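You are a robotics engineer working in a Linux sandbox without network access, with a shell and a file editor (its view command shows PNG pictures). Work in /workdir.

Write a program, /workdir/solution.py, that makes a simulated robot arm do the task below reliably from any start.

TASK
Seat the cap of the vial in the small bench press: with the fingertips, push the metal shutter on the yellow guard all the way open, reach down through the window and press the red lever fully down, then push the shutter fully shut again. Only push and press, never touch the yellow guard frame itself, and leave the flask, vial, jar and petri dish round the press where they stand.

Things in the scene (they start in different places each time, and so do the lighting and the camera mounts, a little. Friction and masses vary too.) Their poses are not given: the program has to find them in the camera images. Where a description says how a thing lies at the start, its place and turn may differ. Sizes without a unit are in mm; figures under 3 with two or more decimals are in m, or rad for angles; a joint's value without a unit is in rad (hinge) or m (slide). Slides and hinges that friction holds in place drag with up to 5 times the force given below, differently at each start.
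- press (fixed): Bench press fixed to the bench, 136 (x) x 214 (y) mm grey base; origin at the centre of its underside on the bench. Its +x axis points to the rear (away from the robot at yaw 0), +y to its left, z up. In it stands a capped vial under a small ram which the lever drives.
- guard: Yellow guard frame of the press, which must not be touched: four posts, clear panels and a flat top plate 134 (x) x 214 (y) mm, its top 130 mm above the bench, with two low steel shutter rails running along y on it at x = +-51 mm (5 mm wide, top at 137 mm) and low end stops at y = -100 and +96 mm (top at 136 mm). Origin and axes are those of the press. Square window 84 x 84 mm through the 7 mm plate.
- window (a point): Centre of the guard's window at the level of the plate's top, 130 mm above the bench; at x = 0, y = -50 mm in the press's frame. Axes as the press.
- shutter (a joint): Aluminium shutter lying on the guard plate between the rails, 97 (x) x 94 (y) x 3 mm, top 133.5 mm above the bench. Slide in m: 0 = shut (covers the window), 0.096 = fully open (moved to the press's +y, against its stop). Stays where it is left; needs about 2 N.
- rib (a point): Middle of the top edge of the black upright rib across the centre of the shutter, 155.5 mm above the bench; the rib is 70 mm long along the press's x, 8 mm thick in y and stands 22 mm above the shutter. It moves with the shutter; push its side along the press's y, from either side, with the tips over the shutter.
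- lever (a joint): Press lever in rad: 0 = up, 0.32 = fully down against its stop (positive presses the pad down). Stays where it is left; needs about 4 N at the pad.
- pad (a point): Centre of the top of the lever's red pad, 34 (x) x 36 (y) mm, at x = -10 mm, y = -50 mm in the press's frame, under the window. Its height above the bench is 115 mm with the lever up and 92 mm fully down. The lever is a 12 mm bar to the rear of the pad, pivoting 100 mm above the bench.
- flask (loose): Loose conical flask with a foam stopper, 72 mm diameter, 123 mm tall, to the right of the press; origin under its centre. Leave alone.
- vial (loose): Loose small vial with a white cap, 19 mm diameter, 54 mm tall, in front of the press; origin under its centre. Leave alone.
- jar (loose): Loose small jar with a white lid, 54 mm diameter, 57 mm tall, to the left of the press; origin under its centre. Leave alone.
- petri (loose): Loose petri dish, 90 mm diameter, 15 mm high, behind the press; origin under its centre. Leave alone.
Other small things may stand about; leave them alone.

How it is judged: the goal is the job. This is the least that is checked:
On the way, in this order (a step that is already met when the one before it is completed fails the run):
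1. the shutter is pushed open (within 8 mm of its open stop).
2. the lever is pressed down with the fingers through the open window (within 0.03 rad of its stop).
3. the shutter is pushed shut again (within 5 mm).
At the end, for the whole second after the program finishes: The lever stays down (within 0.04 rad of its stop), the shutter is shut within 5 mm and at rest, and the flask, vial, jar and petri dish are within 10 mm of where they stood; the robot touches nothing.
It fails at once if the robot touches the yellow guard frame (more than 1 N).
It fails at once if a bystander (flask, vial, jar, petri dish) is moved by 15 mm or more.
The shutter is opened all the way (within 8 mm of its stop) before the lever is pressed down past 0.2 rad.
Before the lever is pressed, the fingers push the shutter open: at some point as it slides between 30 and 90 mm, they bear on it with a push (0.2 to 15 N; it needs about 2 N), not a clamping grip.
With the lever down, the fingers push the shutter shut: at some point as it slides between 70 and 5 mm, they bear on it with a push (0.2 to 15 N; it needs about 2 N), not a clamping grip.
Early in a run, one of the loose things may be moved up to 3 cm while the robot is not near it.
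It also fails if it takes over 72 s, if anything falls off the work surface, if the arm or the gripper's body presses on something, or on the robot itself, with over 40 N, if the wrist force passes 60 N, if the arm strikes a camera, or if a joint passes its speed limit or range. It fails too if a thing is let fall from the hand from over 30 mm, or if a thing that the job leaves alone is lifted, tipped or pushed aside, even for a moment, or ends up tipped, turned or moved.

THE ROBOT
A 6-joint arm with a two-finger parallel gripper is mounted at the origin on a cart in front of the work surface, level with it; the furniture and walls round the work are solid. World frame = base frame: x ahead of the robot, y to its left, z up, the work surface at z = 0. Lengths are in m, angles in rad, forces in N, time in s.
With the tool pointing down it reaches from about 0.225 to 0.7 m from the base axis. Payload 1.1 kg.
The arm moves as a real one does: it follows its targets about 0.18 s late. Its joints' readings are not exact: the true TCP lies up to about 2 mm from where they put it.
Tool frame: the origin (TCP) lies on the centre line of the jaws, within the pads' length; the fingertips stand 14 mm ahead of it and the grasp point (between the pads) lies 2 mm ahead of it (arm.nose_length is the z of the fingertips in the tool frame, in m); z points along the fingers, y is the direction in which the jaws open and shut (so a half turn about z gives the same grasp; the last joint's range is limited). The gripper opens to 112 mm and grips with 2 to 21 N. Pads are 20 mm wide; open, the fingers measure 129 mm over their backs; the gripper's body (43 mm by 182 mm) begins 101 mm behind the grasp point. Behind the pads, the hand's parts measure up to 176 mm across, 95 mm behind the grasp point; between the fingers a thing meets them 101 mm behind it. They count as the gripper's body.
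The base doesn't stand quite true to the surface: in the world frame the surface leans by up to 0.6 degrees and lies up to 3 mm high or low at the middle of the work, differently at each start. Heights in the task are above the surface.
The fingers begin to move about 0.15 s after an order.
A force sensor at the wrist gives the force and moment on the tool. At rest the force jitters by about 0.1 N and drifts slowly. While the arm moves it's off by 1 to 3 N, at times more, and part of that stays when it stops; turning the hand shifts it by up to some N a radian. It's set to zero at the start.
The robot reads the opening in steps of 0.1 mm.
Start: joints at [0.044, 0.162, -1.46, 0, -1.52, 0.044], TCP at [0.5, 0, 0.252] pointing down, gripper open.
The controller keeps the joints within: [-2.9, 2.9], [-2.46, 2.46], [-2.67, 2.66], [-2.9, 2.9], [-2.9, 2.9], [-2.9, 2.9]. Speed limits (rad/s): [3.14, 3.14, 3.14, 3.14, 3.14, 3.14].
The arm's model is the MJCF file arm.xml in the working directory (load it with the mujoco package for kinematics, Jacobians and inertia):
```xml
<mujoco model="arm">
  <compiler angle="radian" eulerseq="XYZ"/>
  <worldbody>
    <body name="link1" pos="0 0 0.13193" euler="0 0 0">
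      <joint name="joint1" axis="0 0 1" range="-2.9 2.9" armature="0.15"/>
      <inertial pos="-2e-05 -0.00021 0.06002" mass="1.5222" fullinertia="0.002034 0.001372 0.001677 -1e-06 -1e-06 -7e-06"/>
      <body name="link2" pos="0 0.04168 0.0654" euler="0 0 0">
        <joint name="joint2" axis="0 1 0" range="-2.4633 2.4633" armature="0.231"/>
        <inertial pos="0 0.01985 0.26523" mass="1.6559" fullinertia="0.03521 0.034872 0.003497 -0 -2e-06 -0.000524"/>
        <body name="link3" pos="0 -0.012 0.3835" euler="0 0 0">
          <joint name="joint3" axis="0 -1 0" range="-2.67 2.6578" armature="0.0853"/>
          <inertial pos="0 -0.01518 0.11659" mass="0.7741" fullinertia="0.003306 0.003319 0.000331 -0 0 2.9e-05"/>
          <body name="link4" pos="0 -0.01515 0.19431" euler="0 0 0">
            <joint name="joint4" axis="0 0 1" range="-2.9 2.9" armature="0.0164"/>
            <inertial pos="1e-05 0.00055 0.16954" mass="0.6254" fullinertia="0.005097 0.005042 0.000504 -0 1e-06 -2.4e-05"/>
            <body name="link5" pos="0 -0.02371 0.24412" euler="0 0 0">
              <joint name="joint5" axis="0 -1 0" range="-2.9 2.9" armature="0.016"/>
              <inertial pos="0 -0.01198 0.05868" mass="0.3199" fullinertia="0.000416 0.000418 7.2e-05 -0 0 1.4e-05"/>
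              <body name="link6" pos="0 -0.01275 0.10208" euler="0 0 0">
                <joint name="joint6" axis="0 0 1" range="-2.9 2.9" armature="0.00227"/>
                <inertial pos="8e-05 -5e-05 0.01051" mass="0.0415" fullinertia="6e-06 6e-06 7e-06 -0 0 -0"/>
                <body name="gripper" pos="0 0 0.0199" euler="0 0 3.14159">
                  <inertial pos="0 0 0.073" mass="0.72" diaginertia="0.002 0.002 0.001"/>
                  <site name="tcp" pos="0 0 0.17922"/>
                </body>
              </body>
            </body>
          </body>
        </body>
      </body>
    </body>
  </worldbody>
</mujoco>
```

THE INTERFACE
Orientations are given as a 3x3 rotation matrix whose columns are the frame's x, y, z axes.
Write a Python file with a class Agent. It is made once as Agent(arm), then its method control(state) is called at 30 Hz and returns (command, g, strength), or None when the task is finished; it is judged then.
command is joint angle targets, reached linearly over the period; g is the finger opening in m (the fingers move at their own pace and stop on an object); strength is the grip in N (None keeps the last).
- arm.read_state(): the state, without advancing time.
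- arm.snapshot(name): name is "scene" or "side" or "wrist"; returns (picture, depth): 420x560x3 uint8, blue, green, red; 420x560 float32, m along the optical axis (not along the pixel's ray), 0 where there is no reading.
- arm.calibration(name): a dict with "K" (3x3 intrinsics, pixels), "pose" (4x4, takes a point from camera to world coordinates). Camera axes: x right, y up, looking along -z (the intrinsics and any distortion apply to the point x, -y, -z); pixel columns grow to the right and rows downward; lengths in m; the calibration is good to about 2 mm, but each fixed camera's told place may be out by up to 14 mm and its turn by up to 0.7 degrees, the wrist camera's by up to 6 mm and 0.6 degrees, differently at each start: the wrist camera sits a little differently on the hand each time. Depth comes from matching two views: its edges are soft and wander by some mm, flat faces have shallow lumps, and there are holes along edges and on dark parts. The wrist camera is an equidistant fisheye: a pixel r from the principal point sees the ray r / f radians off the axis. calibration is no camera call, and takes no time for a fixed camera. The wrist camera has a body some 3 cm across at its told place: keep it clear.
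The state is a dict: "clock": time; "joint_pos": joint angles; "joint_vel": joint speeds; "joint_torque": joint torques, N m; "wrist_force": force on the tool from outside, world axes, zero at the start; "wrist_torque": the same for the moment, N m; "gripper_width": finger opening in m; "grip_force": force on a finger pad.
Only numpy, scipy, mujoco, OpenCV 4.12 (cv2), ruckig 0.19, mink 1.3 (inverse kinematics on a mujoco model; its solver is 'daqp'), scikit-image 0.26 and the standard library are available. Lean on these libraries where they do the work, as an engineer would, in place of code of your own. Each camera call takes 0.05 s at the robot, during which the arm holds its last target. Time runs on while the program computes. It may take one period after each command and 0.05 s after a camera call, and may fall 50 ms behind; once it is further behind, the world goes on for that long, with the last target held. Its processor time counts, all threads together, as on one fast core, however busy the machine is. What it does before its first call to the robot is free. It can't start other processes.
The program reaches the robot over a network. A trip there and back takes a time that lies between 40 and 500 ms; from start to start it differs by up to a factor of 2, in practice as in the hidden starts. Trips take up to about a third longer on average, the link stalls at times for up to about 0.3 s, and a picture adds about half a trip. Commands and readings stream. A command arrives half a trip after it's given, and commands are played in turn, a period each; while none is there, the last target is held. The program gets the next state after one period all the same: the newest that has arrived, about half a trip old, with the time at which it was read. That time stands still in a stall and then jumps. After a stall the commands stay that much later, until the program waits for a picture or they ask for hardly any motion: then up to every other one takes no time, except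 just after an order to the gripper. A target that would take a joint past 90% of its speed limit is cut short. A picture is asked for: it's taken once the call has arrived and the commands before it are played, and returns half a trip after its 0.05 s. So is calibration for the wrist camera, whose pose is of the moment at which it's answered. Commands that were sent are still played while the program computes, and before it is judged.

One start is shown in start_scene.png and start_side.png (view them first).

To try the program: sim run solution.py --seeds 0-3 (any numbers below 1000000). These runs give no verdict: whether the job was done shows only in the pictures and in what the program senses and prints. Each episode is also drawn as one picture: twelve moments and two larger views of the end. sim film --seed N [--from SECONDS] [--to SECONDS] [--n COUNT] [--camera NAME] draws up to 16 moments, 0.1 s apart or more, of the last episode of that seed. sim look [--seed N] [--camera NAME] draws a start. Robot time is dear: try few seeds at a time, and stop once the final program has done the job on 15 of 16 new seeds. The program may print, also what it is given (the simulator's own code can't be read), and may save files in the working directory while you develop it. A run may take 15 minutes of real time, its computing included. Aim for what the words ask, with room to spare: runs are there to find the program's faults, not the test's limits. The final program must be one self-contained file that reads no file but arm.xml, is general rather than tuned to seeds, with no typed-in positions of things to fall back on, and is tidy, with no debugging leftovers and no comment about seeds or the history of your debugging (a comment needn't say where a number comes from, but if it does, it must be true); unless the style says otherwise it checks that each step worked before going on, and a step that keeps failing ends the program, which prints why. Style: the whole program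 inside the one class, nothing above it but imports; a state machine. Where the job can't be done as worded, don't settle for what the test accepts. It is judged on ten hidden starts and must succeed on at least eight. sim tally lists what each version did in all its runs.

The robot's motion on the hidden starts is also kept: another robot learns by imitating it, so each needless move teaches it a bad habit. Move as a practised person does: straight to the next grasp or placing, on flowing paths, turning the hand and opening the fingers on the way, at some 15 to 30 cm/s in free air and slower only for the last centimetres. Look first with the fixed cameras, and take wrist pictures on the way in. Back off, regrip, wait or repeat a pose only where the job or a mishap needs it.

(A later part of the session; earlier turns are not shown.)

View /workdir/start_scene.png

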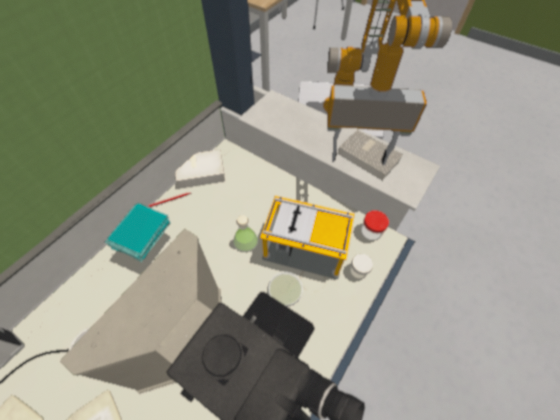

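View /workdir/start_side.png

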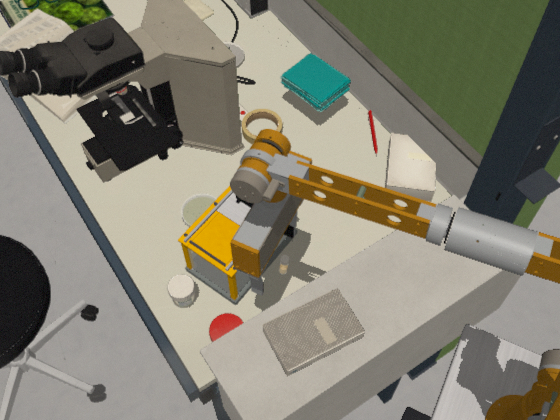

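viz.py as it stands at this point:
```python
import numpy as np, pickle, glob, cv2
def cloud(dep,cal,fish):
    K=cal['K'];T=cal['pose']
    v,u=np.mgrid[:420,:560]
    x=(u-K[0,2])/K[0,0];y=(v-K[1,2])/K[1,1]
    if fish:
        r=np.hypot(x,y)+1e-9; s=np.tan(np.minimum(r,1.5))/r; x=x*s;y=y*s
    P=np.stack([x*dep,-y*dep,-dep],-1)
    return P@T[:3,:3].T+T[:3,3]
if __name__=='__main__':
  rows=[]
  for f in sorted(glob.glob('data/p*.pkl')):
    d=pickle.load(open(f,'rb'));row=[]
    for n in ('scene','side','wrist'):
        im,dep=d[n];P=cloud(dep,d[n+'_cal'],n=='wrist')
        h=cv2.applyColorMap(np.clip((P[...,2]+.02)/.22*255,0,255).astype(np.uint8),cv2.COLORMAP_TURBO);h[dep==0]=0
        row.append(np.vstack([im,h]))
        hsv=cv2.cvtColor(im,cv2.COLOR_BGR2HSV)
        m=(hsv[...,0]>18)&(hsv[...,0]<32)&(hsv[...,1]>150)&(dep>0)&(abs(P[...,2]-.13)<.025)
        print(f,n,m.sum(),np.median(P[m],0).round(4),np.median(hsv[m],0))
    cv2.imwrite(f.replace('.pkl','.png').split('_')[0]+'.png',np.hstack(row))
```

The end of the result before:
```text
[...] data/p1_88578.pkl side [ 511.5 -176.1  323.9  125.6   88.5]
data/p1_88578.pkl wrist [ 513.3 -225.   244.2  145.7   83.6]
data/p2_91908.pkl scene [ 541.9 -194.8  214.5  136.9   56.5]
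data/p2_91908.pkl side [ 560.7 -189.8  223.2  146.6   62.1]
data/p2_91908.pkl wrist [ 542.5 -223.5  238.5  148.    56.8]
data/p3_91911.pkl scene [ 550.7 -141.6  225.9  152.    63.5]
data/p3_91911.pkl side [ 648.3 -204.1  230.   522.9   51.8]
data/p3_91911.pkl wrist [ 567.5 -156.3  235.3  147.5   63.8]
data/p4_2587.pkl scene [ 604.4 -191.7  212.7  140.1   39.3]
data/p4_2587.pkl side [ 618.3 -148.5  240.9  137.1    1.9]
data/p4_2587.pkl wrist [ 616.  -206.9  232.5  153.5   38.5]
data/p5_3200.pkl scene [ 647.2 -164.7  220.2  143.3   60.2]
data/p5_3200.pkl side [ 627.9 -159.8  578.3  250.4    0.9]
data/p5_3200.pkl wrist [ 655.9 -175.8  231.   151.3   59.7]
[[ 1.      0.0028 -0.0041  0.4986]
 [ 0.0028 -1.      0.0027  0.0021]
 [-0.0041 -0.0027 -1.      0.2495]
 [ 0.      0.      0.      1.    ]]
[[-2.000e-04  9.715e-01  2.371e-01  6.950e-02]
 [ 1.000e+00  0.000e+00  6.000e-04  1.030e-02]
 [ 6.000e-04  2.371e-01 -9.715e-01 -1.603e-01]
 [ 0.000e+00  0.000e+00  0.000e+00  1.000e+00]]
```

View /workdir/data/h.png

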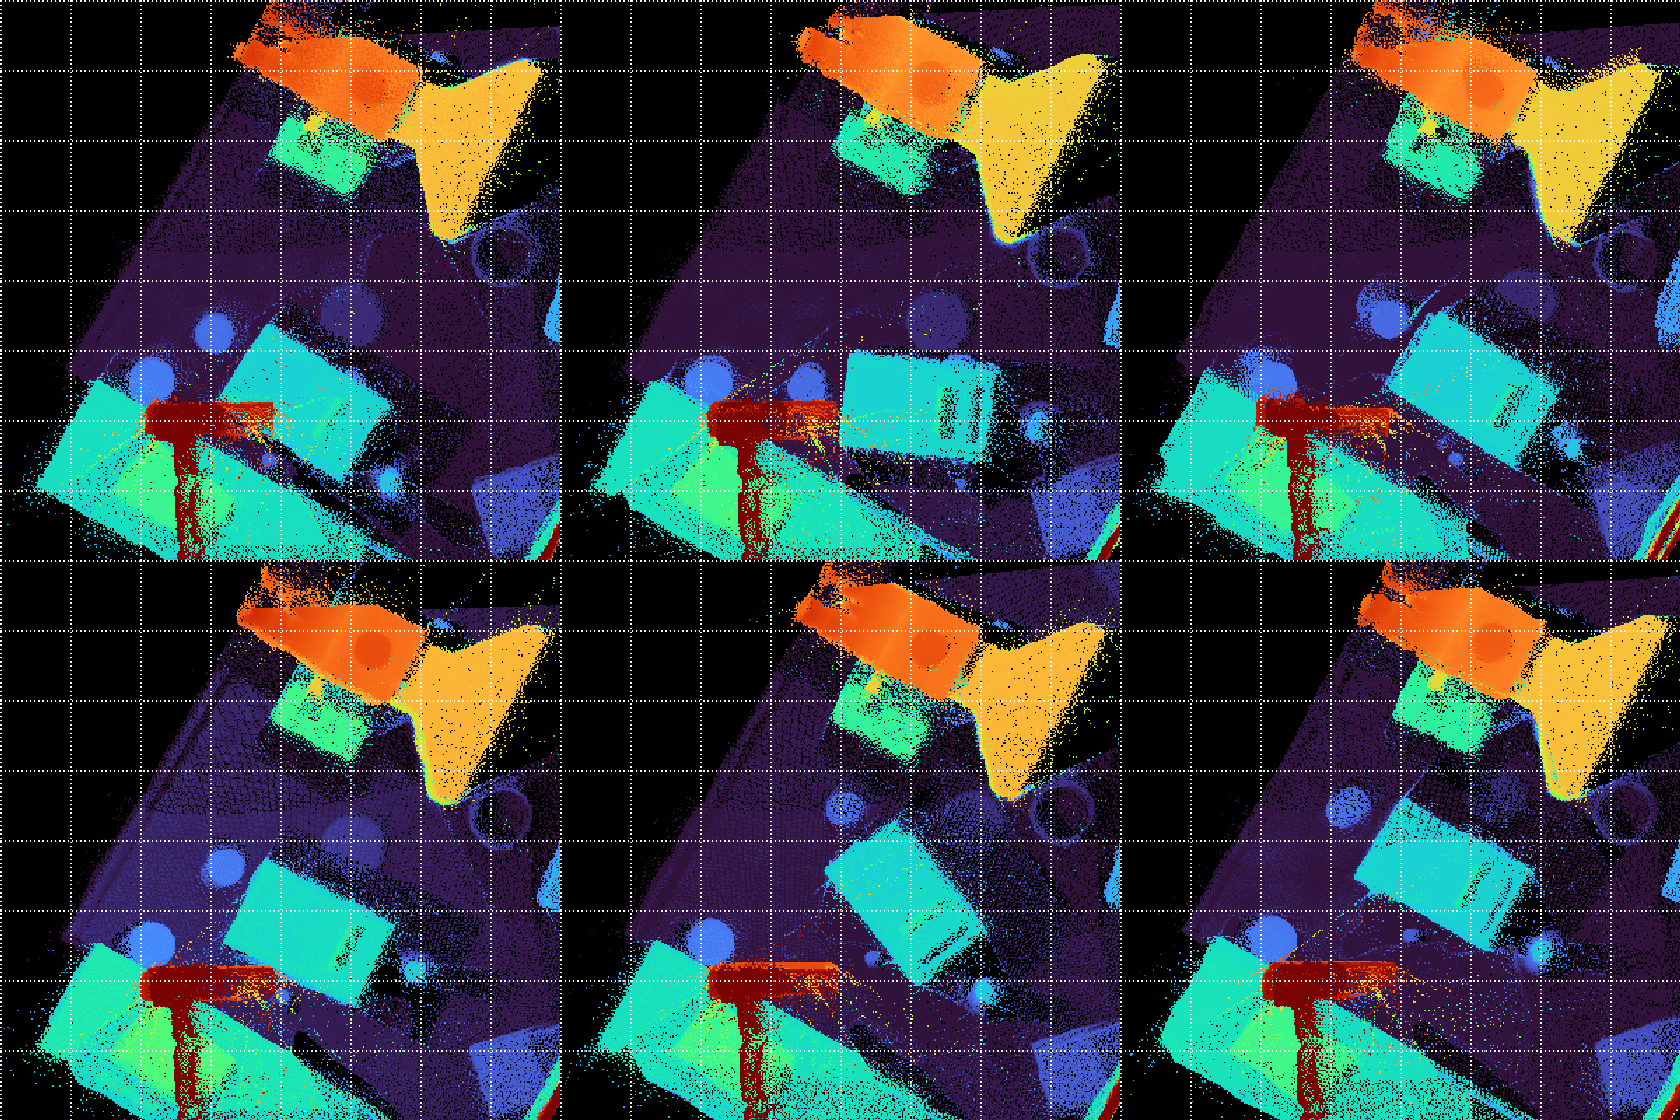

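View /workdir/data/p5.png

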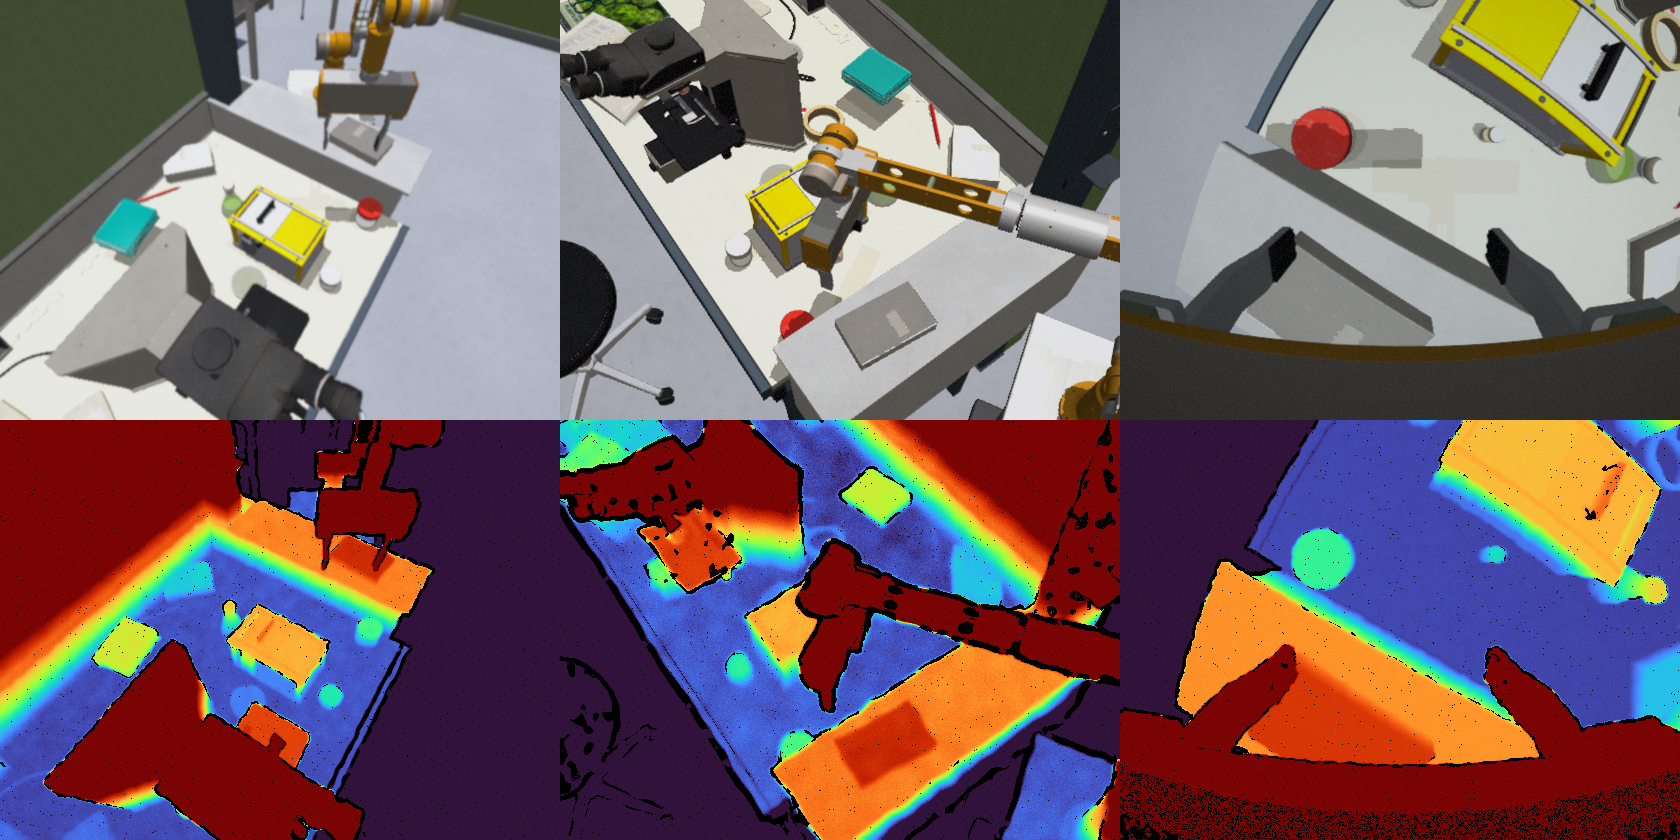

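```bash
cd /workdir; cat > v3.py <<'E'
from viz import *
def plate(im,dep,cal,fish):
    P=cloud(dep,cal,fish);o=cal['pose'][:3,3]
    hsv=cv2.cvtColor(im,cv2.COLOR_BGR2HSV)
    m=(hsv[...,0]>17)&(hsv[...,0]<38)&(hsv[...,1]>140)&(hsv[...,2]>50)&(dep>0)&(abs(P[...,2]-.13)<.035)&(np.hypot(P[...,0],P[...,1])>.25)
    n,lab,st,_=cv2.connectedComponentsWithStats(cv2.dilate(m.astype(np.uint8),np.ones((5,5))))
    m&=lab==1+np.argmax(st[1:,4])
    p=P[m];A=np.c_[p[:,:2]-p[:,:2].mean(0),np.ones(len(p))];c=np.array([0,0,np.median(p[:,2])])
    for tol in (.006,.003,.003):
        k=abs(A@c-p[:,2])<tol;c=np.linalg.lstsq(A[k],p[k,2],rcond=None)[0]
    k=abs(A@c-p[:,2])<.006
    z=(A@c)[k];p=p[k];q=o+(p-o)*((z-o[2])/(p[:,2]-o[2]))[:,None]
    return np.round(np.hstack(cv2.minAreaRect(q[:,:2].astype(np.float32)*1000)),1),c.round(4)
if __name__=='__main__':
 for f in sorted(glob.glob('data/p*.pkl')):
    d=pickle.load(open(f,'rb'))
    for n in ('scene','side','wrist'): print(f,n,*plate(*d[n],d[n+'_cal'],n=='wrist'))
E
python v3.py
```

```text
data/p0_87868.pkl scene [ 532.7 -132.6  208.6  132.8   56.1] [ 0.0151 -0.0027  0.1237]
data/p0_87868.pkl side [ 499.  -110.2  220.3   73.1   62.7] [-0.0025  0.0105  0.1303]
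data/p0_87868.pkl wrist [ 525.  -133.   211.6  131.3   56.9] [0.0049 0.0049 0.1302]
data/p1_88578.pkl scene [ 530.  -215.   207.3  129.4   84.1] [-0.0142  0.0137  0.1214]
data/p1_88578.pkl side [ 488.9 -158.8  109.2   63.2   84.7] [ 0.0211 -0.0106  0.1332]
data/p1_88578.pkl wrist [ 517.8 -209.3  213.9  131.2   83.4] [-1.380e-02  1.000e-04  1.314e-01]
data/p2_91908.pkl scene [ 547.6 -192.8  207.   131.2   57.1] [0.     0.0141 0.1204]
data/p2_91908.pkl side [ 523.4 -165.1   71.1   31.9   56.6] [ 0.1325 -0.1316  0.1198]
data/p2_91908.pkl wrist [ 543.6 -207.3  212.6  132.3   57. ] [-0.0008 -0.0013  0.1292]
data/p3_91911.pkl scene [ 566.9 -138.6  206.5  130.2   63.4] [-0.0074  0.0146  0.1438]
data/p3_91911.pkl side [ 496.5 -134.8  149.3   12.7   66.1] [ 0.2884 -0.0768  0.1174]
data/p3_91911.pkl wrist [ 567.3 -141.4  209.1  131.4   64. ] [-0.0056  0.0115  0.1358]
data/p4_2587.pkl scene [ 609.9 -195.   210.5  131.3   39.1] [-0.0076 -0.0029  0.1391]
data/p4_2587.pkl side [ 668.4 -146.    61.2  131.8   40.8] [-0.003   0.0381  0.1213]
data/p4_2587.pkl wrist [ 615.7 -192.5  211.2  132.8   38.9] [-0.0119 -0.0024  0.1278]
data/p5_3200.pkl scene [ 655.8 -164.   212.   132.1   60.4] [-0.011   0.0049  0.1307]
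data/p5_3200.pkl side [ 665.  -121.7  136.3  132.7   59.5] [0.0005 0.0233 0.1312]
data/p5_3200.pkl wrist [ 651.  -163.1  211.7  132.8   59.7] [-0.0031  0.0047  0.126 ]
```

```bash
cd /workdir; { echo "import numpy as np, cv2, pickle, time, mujoco, mink"; sed -n '/^def cloud/,/^    return/p' viz.py; sed -n '/^def plate/,/^    return/p' v3.py; cat <<'E'
def Rz(a): return np.array([[np.cos(a),-np.sin(a),0],[np.sin(a),np.cos(a),0],[0,0,1]])
class Agent:
    def __init__(s,arm):
        s.arm=arm;s.m=mujoco.MjModel.from_xml_path('arm.xml');s.c=mink.Configuration(s.m);s.d=mujoco.MjData(s.m)
        s.t=mink.FrameTask('tcp','site',1,.3);s.g=s.run();s.log=[];s.pics=[];s.tag=''
    def fk(s,q):
        s.d.qpos[:]=q;mujoco.mj_kinematics(s.m,s.d);R=s.d.site_xmat[0].reshape(3,3).copy();return s.d.site_xpos[0]+.014*R[:,2],R
    def control(s,st):
        s.st=st
        try: p=next(s.g)
        except StopIteration:
            pickle.dump(dict(log=s.log,pics=s.pics,o=s.o,yaw=s.yaw),open('data/r%d.pkl'%(s.o[0]*1e4),'wb'));print(s.o,s.yaw);return None
        s.p=p
        s.t.set_target(mink.SE3.from_rotation_and_translation(mink.SO3.from_matrix(Rz(p[3])@np.diag([1.,-1,-1])),p[:3]+[0,0,.014]))
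        for i in range(3): s.c.integrate_inplace(mink.solve_ik(s.c,[s.t],1,'daqp',1e-6),1)
        s.log.append((s.tag,st,p.copy(),s.fk(st['joint_pos'])[0]))
        return s.c.q.copy(),0.,15.
    def W(s,x,y,z): return np.r_[s.o+Rz(s.yaw)@[x,y,z],s.yaw]
    def go(s,g,T):
        a=s.p.copy();n=int(T*30)
        for i in range(1,n+1):
            u=i/n;yield a+(g-a)*u**3*(10-15*u+6*u*u)
    def creep(s,g,v,F):
        a=s.p.copy();L=np.linalg.norm(g-a);n=int(L/v*30);u=(g-a)[:3]/L;f0=s.st['wrist_force']
        for i in range(1,n+1):
            if -(s.st['wrist_force']-f0)@u>F:break
            yield a+(g-a)*i/n
        for i in range(15): yield s.p
    def pic(s):
        t0=s.arm.read_state();im,dep=s.arm.snapshot('wrist');t1=s.arm.read_state();c=s.arm.calibration('wrist');s.pics.append((im,dep,c,t0,t1,s.arm.read_state()));return im,dep,c
    def fit(s,im,dep,c,f):
        r,pl=plate(im,dep,c,f);print(r,pl);a=np.radians(r[4])-(np.pi/2 if r[2]>r[3] else 0)
        s.yaw=(a+np.pi/2+.5)%np.pi-np.pi/2-.5;s.o=np.r_[r[:2]/1000,pl[2]-.13 if f else 0]
    def run(s):
        s.c.update(s.st['joint_pos']);s.p=np.r_[s.fk(s.st['joint_pos'])[0],0]
        s.fit(*s.arm.snapshot('scene'),s.arm.calibration('scene'),False)
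        s.tag='transit';yield from s.go(s.W(0,-.07,.19),1.4)
        s.pic()
        for i in range(20): yield s.p
        s.fit(*s.pic(),True)
        s.tag='down';yield from s.go(s.W(0,-.078,.17),.5);yield from s.go(s.W(0,-.078,.145),.6)
        s.pic()
        s.tag='open';yield from s.go(s.W(0,.015,.145),1.5);yield from s.creep(s.W(0,.045,.145),.012,14)
        s.pic()
        s.tag='over';yield from s.go(s.W(-.01,-.05,.145),1.);s.pic();yield from s.go(s.W(-.01,-.05,.125),.6)
        s.tag='press';yield from s.creep(s.W(-.01,-.05,.083),.012,26)
        s.pic()
        s.tag='up';yield from s.go(s.W(-.01,-.05,.175),.8)
        s.pic()
E
} > proto.py; sim run proto.py --seeds 0-1; ls data pics
```

```text
seed 0: ran (14.47 s)
  peaks (forces smoothed over 0.04 s; joint_speed as a share of its limit): {'wrist_N': 33.41, 'joint_speed': 0.15}
  printed:
    [ 566.9 -138.6  206.5  130.2   63.4] [-0.0074  0.0146  0.1438]
    [588.9 -96.9 105.4  97.4  64. ] [-0.0013  0.0121  0.1368]
    [ 0.5889 -0.0969  0.0068] -0.45378560551852565
seed 1: ran (14.34 s)
  peaks (forces smoothed over 0.04 s; joint_speed as a share of its limit): {'wrist_N': 37.54, 'joint_speed': 0.9}
  printed:
    [ 530.  -215.   207.3  129.4   84.1] [-0.0142  0.0137  0.1214]
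    [ 524.3 -149.3   88.4   98.9   83.4] [-0.0148  0.0012  0.1314]
    [ 0.5243 -0.1493  0.0014] -1.6859880574265222
seed 0 drawn, picture: /workdir/pics/film_8_0.png
seed 1 drawn, picture: /workdir/pics/film_8_1.png
2 run
data:
h.png
p0.png
p0_87868.pkl
p1.png
p1_88578.pkl
p2.png
p2_91908.pkl
p3.png
p3_91911.pkl
p4.png
p4_2587.pkl
p5.png
p5_3200.pkl
r5243.pkl
r5889.pkl

pics:
film_8_0.png
film_8_1.png
look_1.png
look_2.png
look_3.png
look_4.png
```

```bash
cd /workdir; cat > v4.py <<'E'
import sys,pickle,numpy as np,cv2
from viz import cloud
d=pickle.load(open(sys.argv[1],'rb'));t=[]
for im,dep,c,t0,t1,t2 in d['pics']:
    P=cloud(dep,c,True);h=cv2.applyColorMap(np.clip((P[...,2]-.08)/.16*255,0,255).astype(np.uint8),cv2.COLORMAP_TURBO);h[dep==0]=0
    t.append(np.vstack([im,h]));print(t0['clock'],t1['clock'],t2['clock'],t1['gripper_width'])
k=[int(x) for x in sys.argv[2].split(',')]
cv2.imwrite('data/v.png',np.hstack([t[i] for i in k]))
E
python v4.py data/r5889.pkl 0,1,3
```

View /workdir/data/v.png

View /workdir/pics/film_8_0.png

```text
1.5 1.6083 1.6667 0.000512
2.3333 2.45 2.5 0.000512
3.6 3.725 3.7667 0.000512
8.2333 8.35 8.3833 0.000512
9.3833 9.5583 9.5917 0.000512
12.0333 12.1417 12.1917 0.000512
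12.9917 13.1167 13.15 0.000512
```

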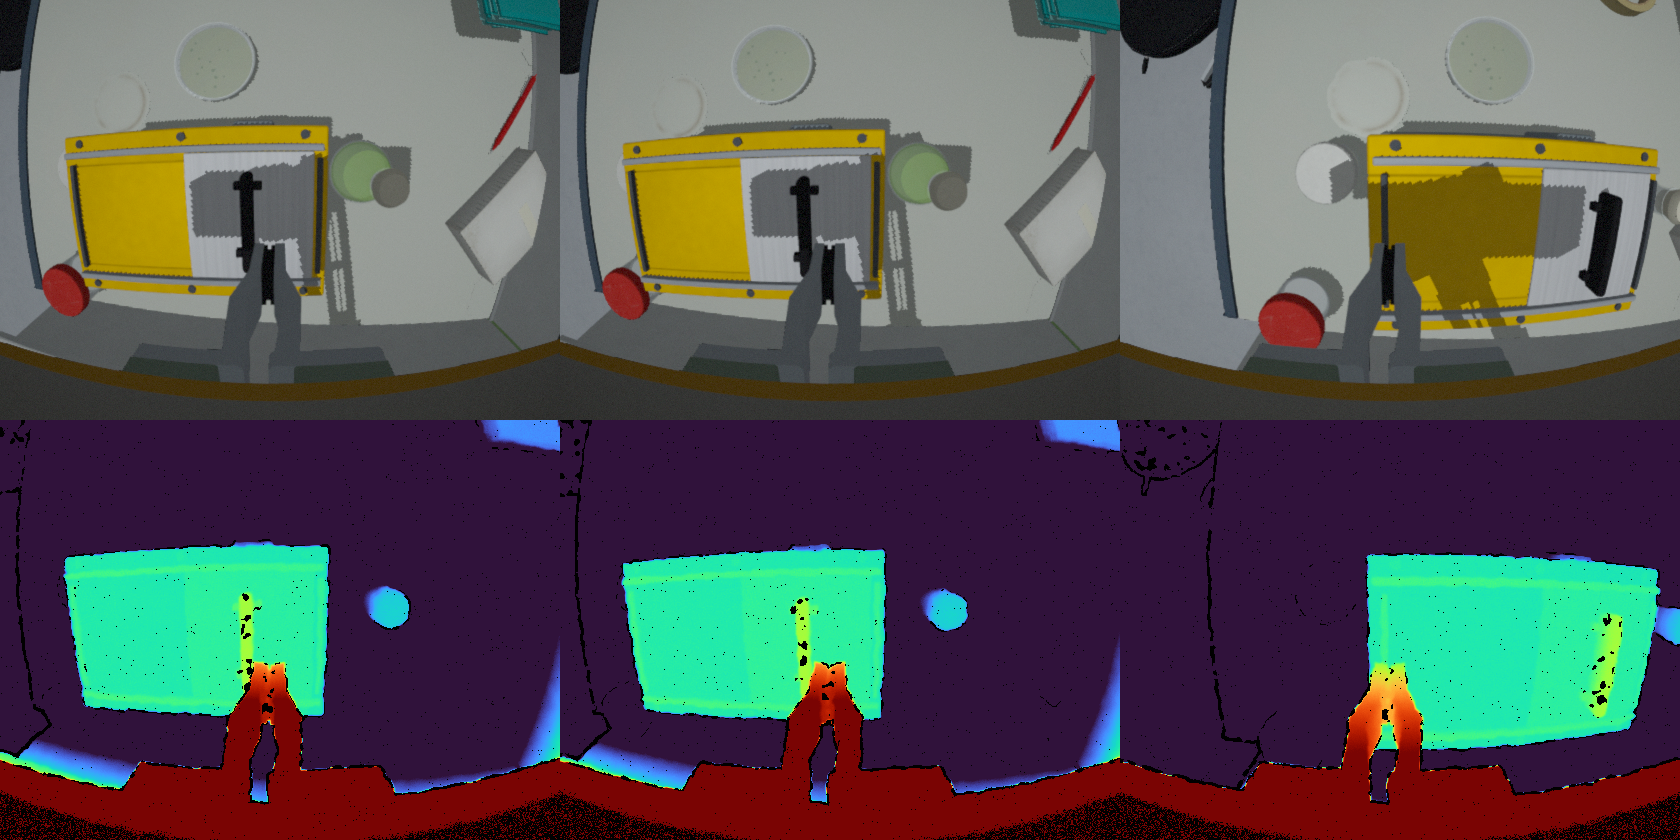

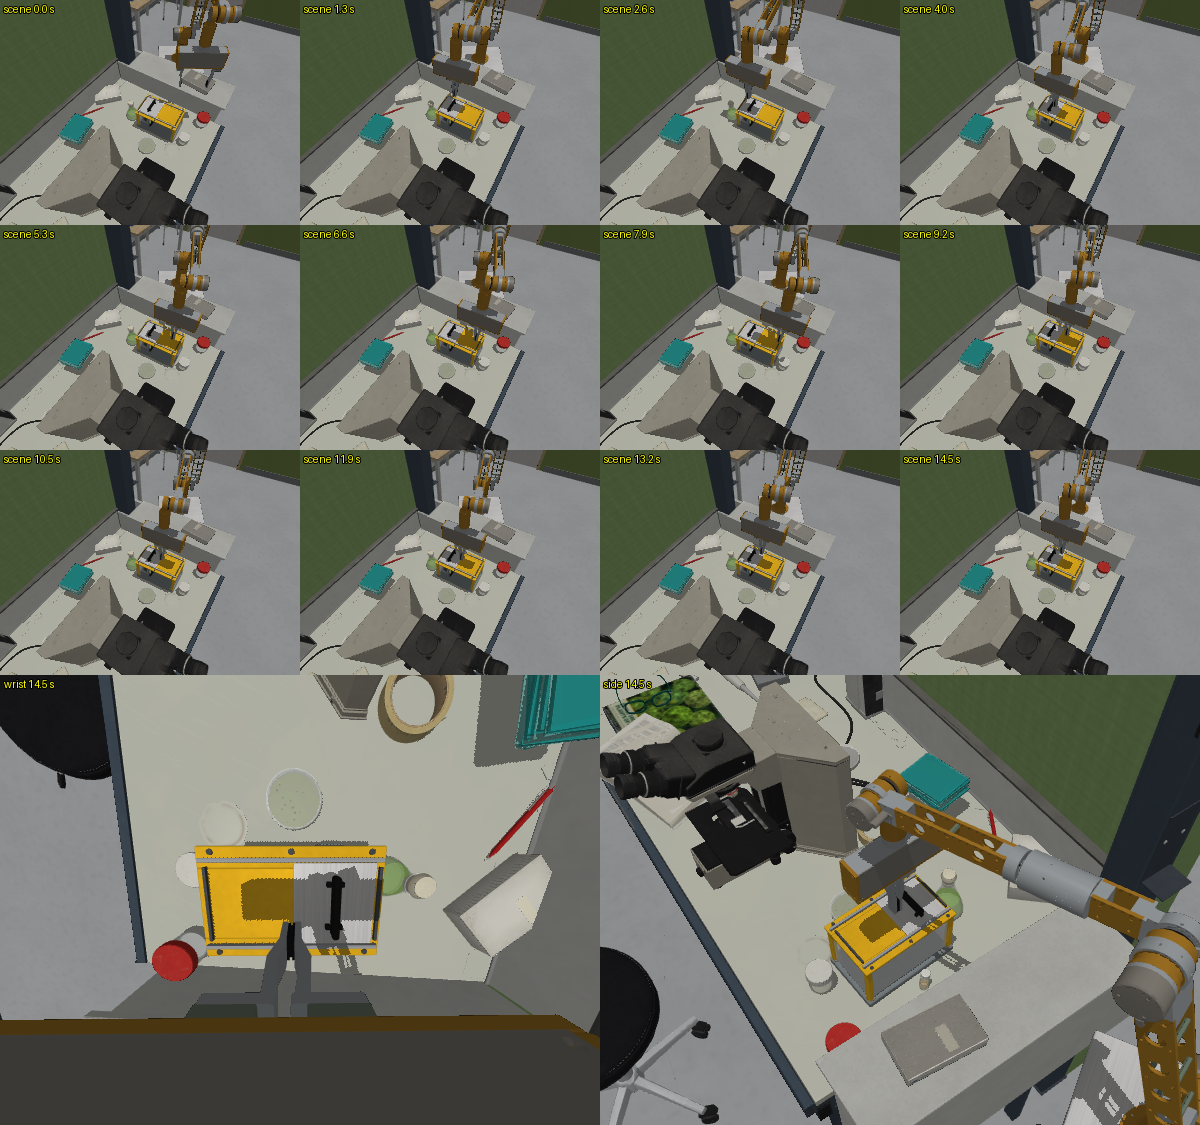

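```bash
cd /workdir; cat > v5.py <<'E'
import sys,pickle,numpy as np,cv2,mujoco
from viz import cloud
np.set_printoptions(suppress=True,linewidth=200,precision=1)
m=mujoco.MjModel.from_xml_path('arm.xml');D=mujoco.MjData(m)
def fk(q):
    D.qpos[:]=q;mujoco.mj_kinematics(m,D);T=np.eye(4);T[:3,:3]=D.site_xmat[0].reshape(3,3);T[:3,3]=D.site_xpos[0];return T
if __name__=='__main__':
  for f in ('data/r5889.pkl','data/r5243.pkl'):
    d=pickle.load(open(f,'rb'))
    for k in (1,2):
      im,dep,c,t0,t1,t2=d['pics'][k];M=np.linalg.inv(fk(t2['joint_pos']))@c['pose'];print(M[:3,3]*1000)
      P=cloud(dep,dict(K=c['K'],pose=M),True)*1000;p=P[(dep>0)&(abs(P[...,0])<25)&(abs(P[...,1])<45)]
      for z in range(20,-60,-5):
        q=p[abs(p[:,2]-z)<1.5]
        if len(q)>5: print(z,len(q),np.percentile(q[:,1],[1,99]),np.percentile(q[:,0],[10,50,90]))
  d=pickle.load(open('data/r5889.pkl','rb'))
  for i,(tag,st,p,a) in enumerate(d['log']):
    if tag in('press',) or (i%3==0 and tag in ('transit','open','down')): print(tag,'%.2f'%st['clock'],p[:3]*1000,(a-p[:3])*1000,st['wrist_force'])
E
python v5.py
```

```text
[  69.4   10.3 -160.3]
20 8 [-10.9   9. ] [-8.6  2.8  3.7]
15 21 [-9.6 11. ] [-6.3  3.9  5.1]
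10 15 [-19.2  10.9] [-10.6   5.6   7. ]
5 47 [-5.2 11. ] [4.8 7.1 7.7]
0 60 [-10.8  11.2] [4.9 7.3 7.8]
-5 65 [-6.  15.4] [5.  7.3 7.8]
-10 74 [-9.1 10.9] [4.9 7.4 7.8]
-15 83 [-10.7  11. ] [3.7 7.3 7.8]
-20 99 [-13.6  13.3] [-7.2  6.5  7.7]
-25 284 [-14.7  12.9] [-7.5  1.6  7.4]
-30 106 [-7.3 13.5] [-4.9  7.2  8. ]
-35 160 [-17.5  17.9] [-7.7  6.5  8.1]
-40 225 [-9.2 15.8] [-5.5  6.5  8.1]
-45 254 [-8.7 16.6] [-6.1  6.7  8. ]
-50 266 [-14.6  17.1] [-5.8  6.7  8. ]
-55 197 [-10.1  17. ] [-4.3  7.3  7.9]
[  69.4   10.3 -160.4]
20 88 [-14.2  28.4] [-21.2  -0.8  16.9]
15 120 [-13.9  27.3] [-19.5   3.   19.5]
10 812 [-4.5 26.1] [-18.4   1.9  19.6]
5 57 [-15.5  20.4] [-13.3   6.9   7.5]
0 68 [-9.4 20.4] [4.6 7.2 7.6]
-5 84 [-6.9 20.7] [2.8 7.  7.5]
-10 81 [-13.1  18.6] [-7.2  7.   7.6]
-15 87 [-5.1 20.1] [2.7 7.  7.7]
-20 117 [-7.5 19.5] [-7.3  6.7  7.8]
-25 283 [-8.3 13.1] [-7.7  1.3  7.4]
-30 131 [-7.4 15.1] [-7.4  6.8  7.8]
-35 177 [-12.1  18. ] [-6.   6.2  7.9]
-40 242 [-9.9 17.7] [-6.8  6.5  7.9]
-45 249 [-11.9  15.4] [-6.5  6.7  7.8]
-50 248 [-10.4  17.1] [-5.8  7.   8. ]
-55 235 [-12.8  32.9] [-0.9  7.3  8. ]
[  69.5   10.3 -160.2]
20 8 [-12.4   5.2] [-1.5  3.9  4.4]
15 13 [-15.9   5.2] [-5.4  4.5  5.7]
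10 28 [-15.5   7.8] [-5.2  6.5  7.6]
5 43 [-11.5   5.6] [3.6 7.5 8.1]
0 58 [-16.4   7.2] [2.8 7.5 8. ]
-5 75 [-11.4   6.6] [4.5 7.4 7.9]
-10 77 [-11.6   7.1] [5.1 7.4 8. ]
-15 76 [-11.4   7.1] [5.3 7.4 7.9]
-20 139 [-21.1  10.3] [-10.1   5.5   8. ]
-25 207 [-10.6   7.2] [-7.6  1.3  8. ]
-30 136 [-20.1  11.3] [-5.3  7.8  8.6]
-35 202 [-16.2  11.3] [-5.5  7.7  8.6]
-40 229 [-17.2  10.5] [-5.7  7.1  8.5]
-45 240 [-18.5  11.2] [-6.8  6.8  8.4]
-50 276 [-17.7  10.8] [-7.5  7.4  8.4]
-55 188 [-16.6  11.7] [-3.4  7.8  8.3]
[  69.5   10.3 -160.4]
20 15 [-29.5   5. ] [-21.4 -13.    2.5]
15 16 [-23.7   4.5] [-4.7  4.5  5.6]
10 22 [-18.9   5.1] [-4.7  6.7  7.3]
5 51 [-23.5   5.2] [-5.9  7.4  8.2]
0 69 [-22.    5.3] [-2.7  7.5  8.2]
-5 70 [-27.9   5.3] [5.7 7.6 8.2]
-10 99 [-22.7   5.8] [3.5 7.5 8. ]
-15 87 [-16.5   5.2] [4.8 7.5 8.1]
-20 132 [-13.4   8.6] [-6.6  6.3  8.1]
-25 232 [-13.2   5.7] [-6.7  3.1  8.3]
-30 138 [-18.7   8.7] [-5.   7.7  8.7]
-35 205 [-13.7  11.3] [-8.9  6.9  8.6]
-40 211 [-16.2   8.7] [-5.4  7.5  8.4]
-45 238 [-17.    9.4] [-6.1  6.9  8.4]
-50 277 [-16.8  10.8] [-5.4  7.7  8.5]
-55 193 [-16.1  10.8] [-3.4  7.6  8.3]
transit 0.00 [498.6   2.  235.5] [-0.  0.  0.] [0. 0. 0.]
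transit 0.19 [498.8   0.6 235.1] [-0.3  1.5  0.4] [0.1 0.2 0. ]
transit 0.30 [499.9  -5.1 233.8] [-1.2  7.3  1.8] [-0.1 -0.   0.1]
transit 0.40 [501.9 -16.5 231.3] [-3.6 18.2  3.8] [-0.3  0.4  0.3]
transit 0.50 [505.1 -33.7 227.5] [-6.8 31.4  7.5] [-0.1  0.5  0.3]
transit 0.60 [509.1 -55.9 222.5] [-9.3 44.5 10.8] [-0.8  0.4  0.2]
transit 0.70 [513.8 -81.5 216.8] [-11.9  55.4  11.9] [-1.1  0.4  0.1]
transit 0.80 [ 518.7 -108.6  210.7] [-13.4  63.1  13. ] [-0.7  0.7 -0.6]
transit 0.89 [ 523.5 -135.   204.8] [-14.2  68.2  14.1] [-0.5 -0.7 -1.1]
transit 1.00 [ 527.8 -158.5  199.5] [-13.3  64.   13.1] [ 0.5  0.4 -0.9]
transit 1.10 [ 531.2 -177.5  195.3] [-12.1  57.   11.5] [ 0.3 -0.1 -0.4]
transit 1.20 [ 533.7 -190.9  192.3] [-9.8 45.3  9. ] [ 1.4  1.1 -0.6]
transit 1.30 [ 535.  -198.3  190.6] [-7.2 29.   5.9] [-1.3 -1.9 -0.4]
transit 1.40 [ 535.5 -201.   190. ] [-5.1 16.2  3.1] [ 0.4  0.7 -0.7]
transit 1.50 [ 535.6 -201.2  190. ] [-2.8  6.7  1.2] [ 0.6  0.2 -0.2]
transit 1.77 [ 535.6 -201.2  190. ] [0.  0.4 0.1] [ 0.4  0.1 -0.3]
transit 1.87 [ 535.6 -201.2  190. ] [0.2 0.6 0.1] [ 0.6 -0.1 -0. ]
transit 1.97 [ 535.6 -201.2  190. ] [-0.1  1.4  0.1] [ 0.7 -0.3 -0.1]
transit 2.07 [ 535.6 -201.2  190. ] [-0.6  2.7  0.1] [ 0.6 -0.4 -0.3]
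transit 2.17 [ 535.6 -201.2  190. ] [0.1 2.6 0.1] [ 0.1 -0.2 -0.3]
transit 2.27 [ 535.6 -201.2  190. ] [-0.   1.7  0.1] [ 0.3 -0.1  0.1]
down 2.52 [ 535.9 -200.5  189.7] [-0.6 -0.4  0.2] [ 0.1 -0.2 -0.2]
down 2.62 [ 539.6 -194.   187.2] [-4.2 -7.1  2.7] [ 0.5 -0.3 -0.1]
down 2.73 [ 546.3 -182.   182.6] [-10.7 -19.2   7.1] [ 0.4  0.1 -0.6]
down 2.83 [ 552.4 -171.2  178.4] [-15.5 -29.5   9.9] [-0.5 -1.6  0.2]
down 2.93 [ 554.7 -167.1  176.8] [-11.8 -22.8   7.7] [ 0.5 -0.   0.2]
down 3.03 [ 554.7 -167.   176.5] [ -5.9 -11.1   3.9] [ 0.8 -1.   1. ]
down 3.12 [ 554.7 -167.   173.4] [-1.4 -1.3  4.5] [ 0.9  1.5 -0.4]
down 3.23 [ 554.7 -167.   166.9] [0.4 0.8 9.9] [ 0.5 -0.4  0. ]
down 3.33 [ 554.7 -167.   159.3] [ 1.3  0.8 16.6] [ 0.6 -0.4  0.1]
down 3.43 [ 554.7 -167.   153.7] [ 2.8  0.4 17.8] [ 0.4 -0.1  0.8]
down 3.52 [ 554.7 -167.   151.8] [ 1.8  0.6 12.9] [ 1.  -0.1 -0.6]
open 3.80 [ 554.7 -166.9  151.8] [0.  0.3 1. ] [ 0.5 -0.2 -0. ]
open 3.90 [ 555.2 -166.   151.8] [-0.4 -0.8  0.5] [ 0.4 -0.4 -0.3]
open 3.99 [ 556.4 -163.5  151.8] [-1.6 -3.4  0.3] [0.4 0.2 0.1]
open 4.09 [ 558.7 -158.8  151.8] [-3.8 -8.1  0.2] [ 0.3 -0.1  0.1]
open 4.20 [ 562.  -152.1  151.8] [ -7.  -14.1  -0.4] [ 0.5 -0.4  0.4]
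open 4.29 [ 566.1 -143.6  151.8] [-10.7 -21.   -1.4] [-0.2 -1.2 -0. ]
open 4.39 [ 570.9 -133.8  151.8] [-12.7 -24.   -1.8] [-0.3  0.1 -0.2]
open 4.50 [ 575.9 -123.5  151.8] [-12.9 -25.3  -1.1] [ 0.5 -0.2 -0.4]
open 4.59 [ 580.9 -113.2  151.8] [-13.3 -26.6  -0.6] [ 0.9 -0.3 -0.7]
open 4.70 [ 585.5 -103.8  151.8] [-12.2 -24.8  -0.3] [-0.  -1.   0.2]
open 4.80 [589.4 -95.8 151.8] [-10.8 -21.8  -0.2] [ 0.1 -0.6 -0.6]
open 4.90 [592.4 -89.8 151.8] [ -8.7 -16.4  -0.1] [ 0.9 -0.8  0.3]
open 5.00 [594.3 -85.9 151.8] [ -6.5 -11.8  -0.1] [ 0.8 -0.6  0.1]
open 5.10 [595.2 -83.9 151.8] [-4.3 -7.7 -0.1] [-0.2 -0.  -0.7]
open 5.20 [595.5 -83.4 151.8] [-2.3 -4.1 -0.1] [ 0.3 -0.7 -0.5]
open 5.30 [595.8 -82.7 151.8] [-1.4 -2.4 -0. ] [ 0.7 -0.2 -0.3]
open 5.40 [596.4 -81.6 151.8] [-1.3 -2.5 -0. ] [ 0.1  0.2 -0.4]
open 5.50 [596.9 -80.5 151.8] [-1.3 -2.8 -0. ] [-0.  -0.4 -0.2]
open 5.59 [597.4 -79.4 151.8] [-1.4 -3.   0. ] [-0.1 -0.   0. ]
open 5.70 [598.  -78.3 151.8] [-1.4 -2.9  0. ] [ 0.1 -0.2  0.1]
open 5.80 [598.5 -77.2 151.8] [-1.4 -2.8 -0. ] [ 0.5 -0.2 -0.1]
open 5.89 [599.  -76.1 151.8] [-1.4 -2.9 -0. ] [ 0.2 -0.5  0.2]
open 6.00 [599.6 -75.  151.8] [-1.3 -2.8 -0. ] [ 0.8 -0.   0.3]
open 6.09 [600.1 -73.9 151.8] [-1.4 -2.8 -0. ] [ 0.6 -0.1 -0.1]
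open 6.19 [600.6 -72.9 151.8] [-1.4 -2.8 -0. ] [ 0.3 -0.3 -0.2]
open 6.30 [601.2 -71.8 151.8] [-1.3 -2.7 -0. ] [ 0.1 -0.5 -0.1]
open 6.40 [601.7 -70.7 151.8] [-1.3 -2.7 -0. ] [ 0.3 -0.3 -0.3]
open 6.50 [602.2 -69.6 151.8] [-1.3 -2.7 -0. ] [ 0.1 -0.1 -0.1]
open 6.60 [602.8 -68.5 151.8] [-1.3 -2.7 -0. ] [ 0.2 -0.4 -0. ]
open 6.70 [603.3 -67.4 151.8] [-1.3 -2.7 -0. ] [ 0.7 -0.2  0.2]
open 6.80 [603.8 -66.3 151.8] [-1.3 -2.7 -0. ] [ 0.2 -0.2  0.1]
open 6.89 [604.4 -65.2 151.8] [-1.4 -2.8 -0. ] [ 0.4 -0.4  0.5]
open 7.00 [604.9 -64.1 151.8] [-1.3 -2.7 -0. ] [0.2 0.1 0.1]
open 7.09 [605.4 -63.  151.8] [-1.4 -2.8 -0. ] [-0.  0.  0.]
open 7.20 [606.  -61.9 151.8] [-1.3 -2.7 -0. ] [ 0.2 -0.  -0.1]
open 7.29 [606.5 -60.8 151.8] [-1.4 -2.8  0. ] [ 0.1  0.  -0.3]
open 7.40 [607.  -59.7 151.8] [-1.3 -2.7 -0. ] [ 0.3 -0.2  0.3]
open 7.50 [607.6 -58.6 151.8] [-1.3 -2.7 -0. ] [ 0.4 -0.3  0. ]
open 7.60 [608.1 -57.5 151.8] [-1.3 -2.7 -0. ] [ 0.4 -0.1 -0.2]
open 7.70 [608.6 -56.5 151.8] [-1.3 -2.7 -0. ] [ 0.3 -0.1 -0.2]
open 7.79 [608.6 -56.5 151.8] [-0.8 -1.7 -0. ] [ 0.5  0.1 -0.2]
open 7.90 [608.6 -56.5 151.8] [-0.3 -0.6 -0. ] [0.3 0.2 0. ]
open 7.99 [608.6 -56.5 151.8] [-0.1 -0.2 -0. ] [ 0.3 -0.3 -0.1]
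open 8.10 [608.6 -56.5 151.8] [-0.  -0.1 -0. ] [0.6 0.1 0.1]
open 8.20 [608.6 -56.5 151.8] [-0. -0. -0.] [ 0.5 -0.2 -0.1]
press 10.20 [ 558.  -137.5  131.4] [0.4 1.3 7.5] [ 0.2  0.3 -0.4]
press 10.22 [ 558.  -137.5  131. ] [0.3 1.1 6.7] [-0.5  0.4  0.1]
press 10.27 [ 558.  -137.5  130.6] [0.1 0.9 5.3] [-0.1 -0.1 -0.5]
press 10.29 [ 558.  -137.5  130.2] [0.1 0.8 4.9] [ 0.4 -0.   3.7]
press 10.33 [ 558.  -137.5  129.8] [0.3 0.6 5.4] [-0.2  0.4  3.6]
press 10.36 [ 558.  -137.5  129.4] [0.3 0.6 5.8] [-0.9  0.6  3.9]
press 10.39 [ 558.  -137.5  129. ] [0.4 0.6 6.2] [-1.4  1.1  5.3]
press 10.43 [ 558.  -137.5  128.6] [0.4 0.6 6.5] [-2.   1.3  7. ]
press 10.46 [ 558.  -137.5  128.2] [0.4 0.6 6.9] [-2.4  1.4  7.5]
press 10.50 [ 558.  -137.5  127.8] [0.4 0.6 7.3] [-2.8  1.7  8.7]
press 10.53 [ 558.  -137.5  127.4] [0.4 0.6 7.7] [-3.1  1.8  9.2]
press 10.56 [ 558.  -137.5  127. ] [0.4 0.6 8.1] [-3.7  2.  10. ]
press 10.60 [ 558.  -137.5  126.5] [0.4 0.6 8.4] [-3.6  2.1 11.1]
press 10.63 [ 558.  -137.5  126.1] [0.4 0.6 8.8] [-4.2  2.1 11.8]
press 10.66 [ 558.  -137.5  125.7] [0.4 0.6 9.2] [-4.3  2.1 12.3]
press 10.70 [ 558.  -137.5  125.3] [0.4 0.6 9.6] [-4.7  2.5 13.2]
press 10.73 [ 558.  -137.5  124.9] [ 0.4  0.6 10. ] [-5.3  2.5 13.6]
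press 10.77 [ 558.  -137.5  124.5] [ 0.4  0.6 10.4] [-5.8  2.8 14.8]
press 10.80 [ 558.  -137.5  124.1] [ 0.5  0.6 10.8] [-6.1  2.8 15.3]
press 10.83 [ 558.  -137.5  123.7] [ 0.5  0.6 11.2] [-6.4  2.8 16.1]
press 10.87 [ 558.  -137.5  123.3] [ 0.5  0.6 11.5] [-6.6  3.1 16.9]
press 10.90 [ 558.  -137.5  122.9] [ 0.5  0.6 11.9] [-6.9  3.3 17.8]
press 10.93 [ 558.  -137.5  122.5] [ 0.5  0.6 12.3] [-7.2  3.2 18.2]
press 10.97 [ 558.  -137.5  122.1] [ 0.5  0.6 12.7] [-7.8  3.5 19.2]
press 11.00 [ 558.  -137.5  121.7] [ 0.5  0.6 13.1] [-7.8  3.6 19.6]
press 11.03 [ 558.  -137.5  121.3] [ 0.5  0.6 13.5] [-8.4  3.6 20.6]
press 11.07 [ 558.  -137.5  120.9] [ 0.5  0.6 13.9] [-8.6  3.9 20.9]
press 11.10 [ 558.  -137.5  120.5] [ 0.5  0.6 14.3] [-8.9  3.6 21.5]
press 11.12 [ 558.  -137.5  120.1] [ 0.5  0.6 14.6] [-9.1  3.8 21.9]
press 11.17 [ 558.  -137.5  119.7] [ 0.5  0.6 15. ] [-9.8  4.1 22.7]
press 11.20 [ 558.  -137.5  119.3] [ 0.5  0.6 15.4] [-9.7  4.2 23. ]
press 11.23 [ 558.  -137.5  118.9] [ 0.5  0.6 15.8] [-9.7  4.4 22.8]
press 11.27 [ 558.  -137.5  118.5] [ 0.5  0.6 16.2] [-9.9  4.2 22.9]
press 11.29 [ 558.  -137.5  118.1] [ 0.5  0.6 16.6] [-10.1   4.1  22.7]
press 11.33 [ 558.  -137.5  117.7] [ 0.5  0.6 17.1] [-10.2   4.1  22.8]
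press 11.37 [ 558.  -137.5  117.3] [ 0.5  0.6 17.5] [-10.3   4.2  22.9]
press 11.40 [ 558.  -137.5  116.9] [ 0.5  0.6 17.9] [-10.4   4.1  23.2]
press 11.43 [ 558.  -137.5  116.5] [ 0.6  0.6 18.2] [-10.6   4.6  24.4]
press 11.46 [ 558.  -137.5  116. ] [ 0.6  0.6 18.6] [-10.6   4.4  24.9]
press 11.50 [ 558.  -137.5  115.6] [ 0.6  0.6 19. ] [-11.4   4.8  25.5]
press 11.53 [ 558.  -137.5  115.6] [ 0.6  0.6 19. ] [-11.6   4.6  26.3]
press 11.57 [ 558.  -137.5  115.6] [ 0.6  0.6 19. ] [-12.    5.   27.3]
press 11.60 [ 558.  -137.5  115.6] [ 0.6  0.6 19. ] [-12.5   5.   27.9]
press 11.63 [ 558.  -137.5  115.6] [ 0.6  0.6 18.9] [-12.8   5.   29. ]
press 11.66 [ 558.  -137.5  115.6] [ 0.6  0.6 18.9] [-12.9   5.1  29.3]
press 11.69 [ 558.  -137.5  115.6] [ 0.6  0.6 18.9] [-13.3   5.3  29.5]
press 11.72 [ 558.  -137.5  115.6] [ 0.6  0.6 18.9] [-13.3   5.3  29.7]
press 11.76 [ 558.  -137.5  115.6] [ 0.6  0.6 18.9] [-13.4   5.4  29.7]
press 11.79 [ 558.  -137.5  115.6] [ 0.6  0.6 18.9] [-13.2   5.4  29.4]
press 11.83 [ 558.  -137.5  115.6] [ 0.6  0.6 18.9] [-13.5   5.4  29.8]
press 11.87 [ 558.  -137.5  115.6] [ 0.6  0.6 18.9] [-13.7   5.2  30. ]
press 11.90 [ 558.  -137.5  115.6] [ 0.6  0.6 18.9] [-13.4   5.4  29.8]
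press 11.93 [ 558.  -137.5  115.6] [ 0.6  0.6 18.9] [-13.5   5.4  29.9]
press 11.96 [ 558.  -137.5  115.6] [ 0.6  0.6 18.9] [-13.4   5.4  29.9]
press 12.00 [ 558.  -137.5  115.6] [ 0.6  0.6 18.9] [-13.5   5.5  30. ]
```

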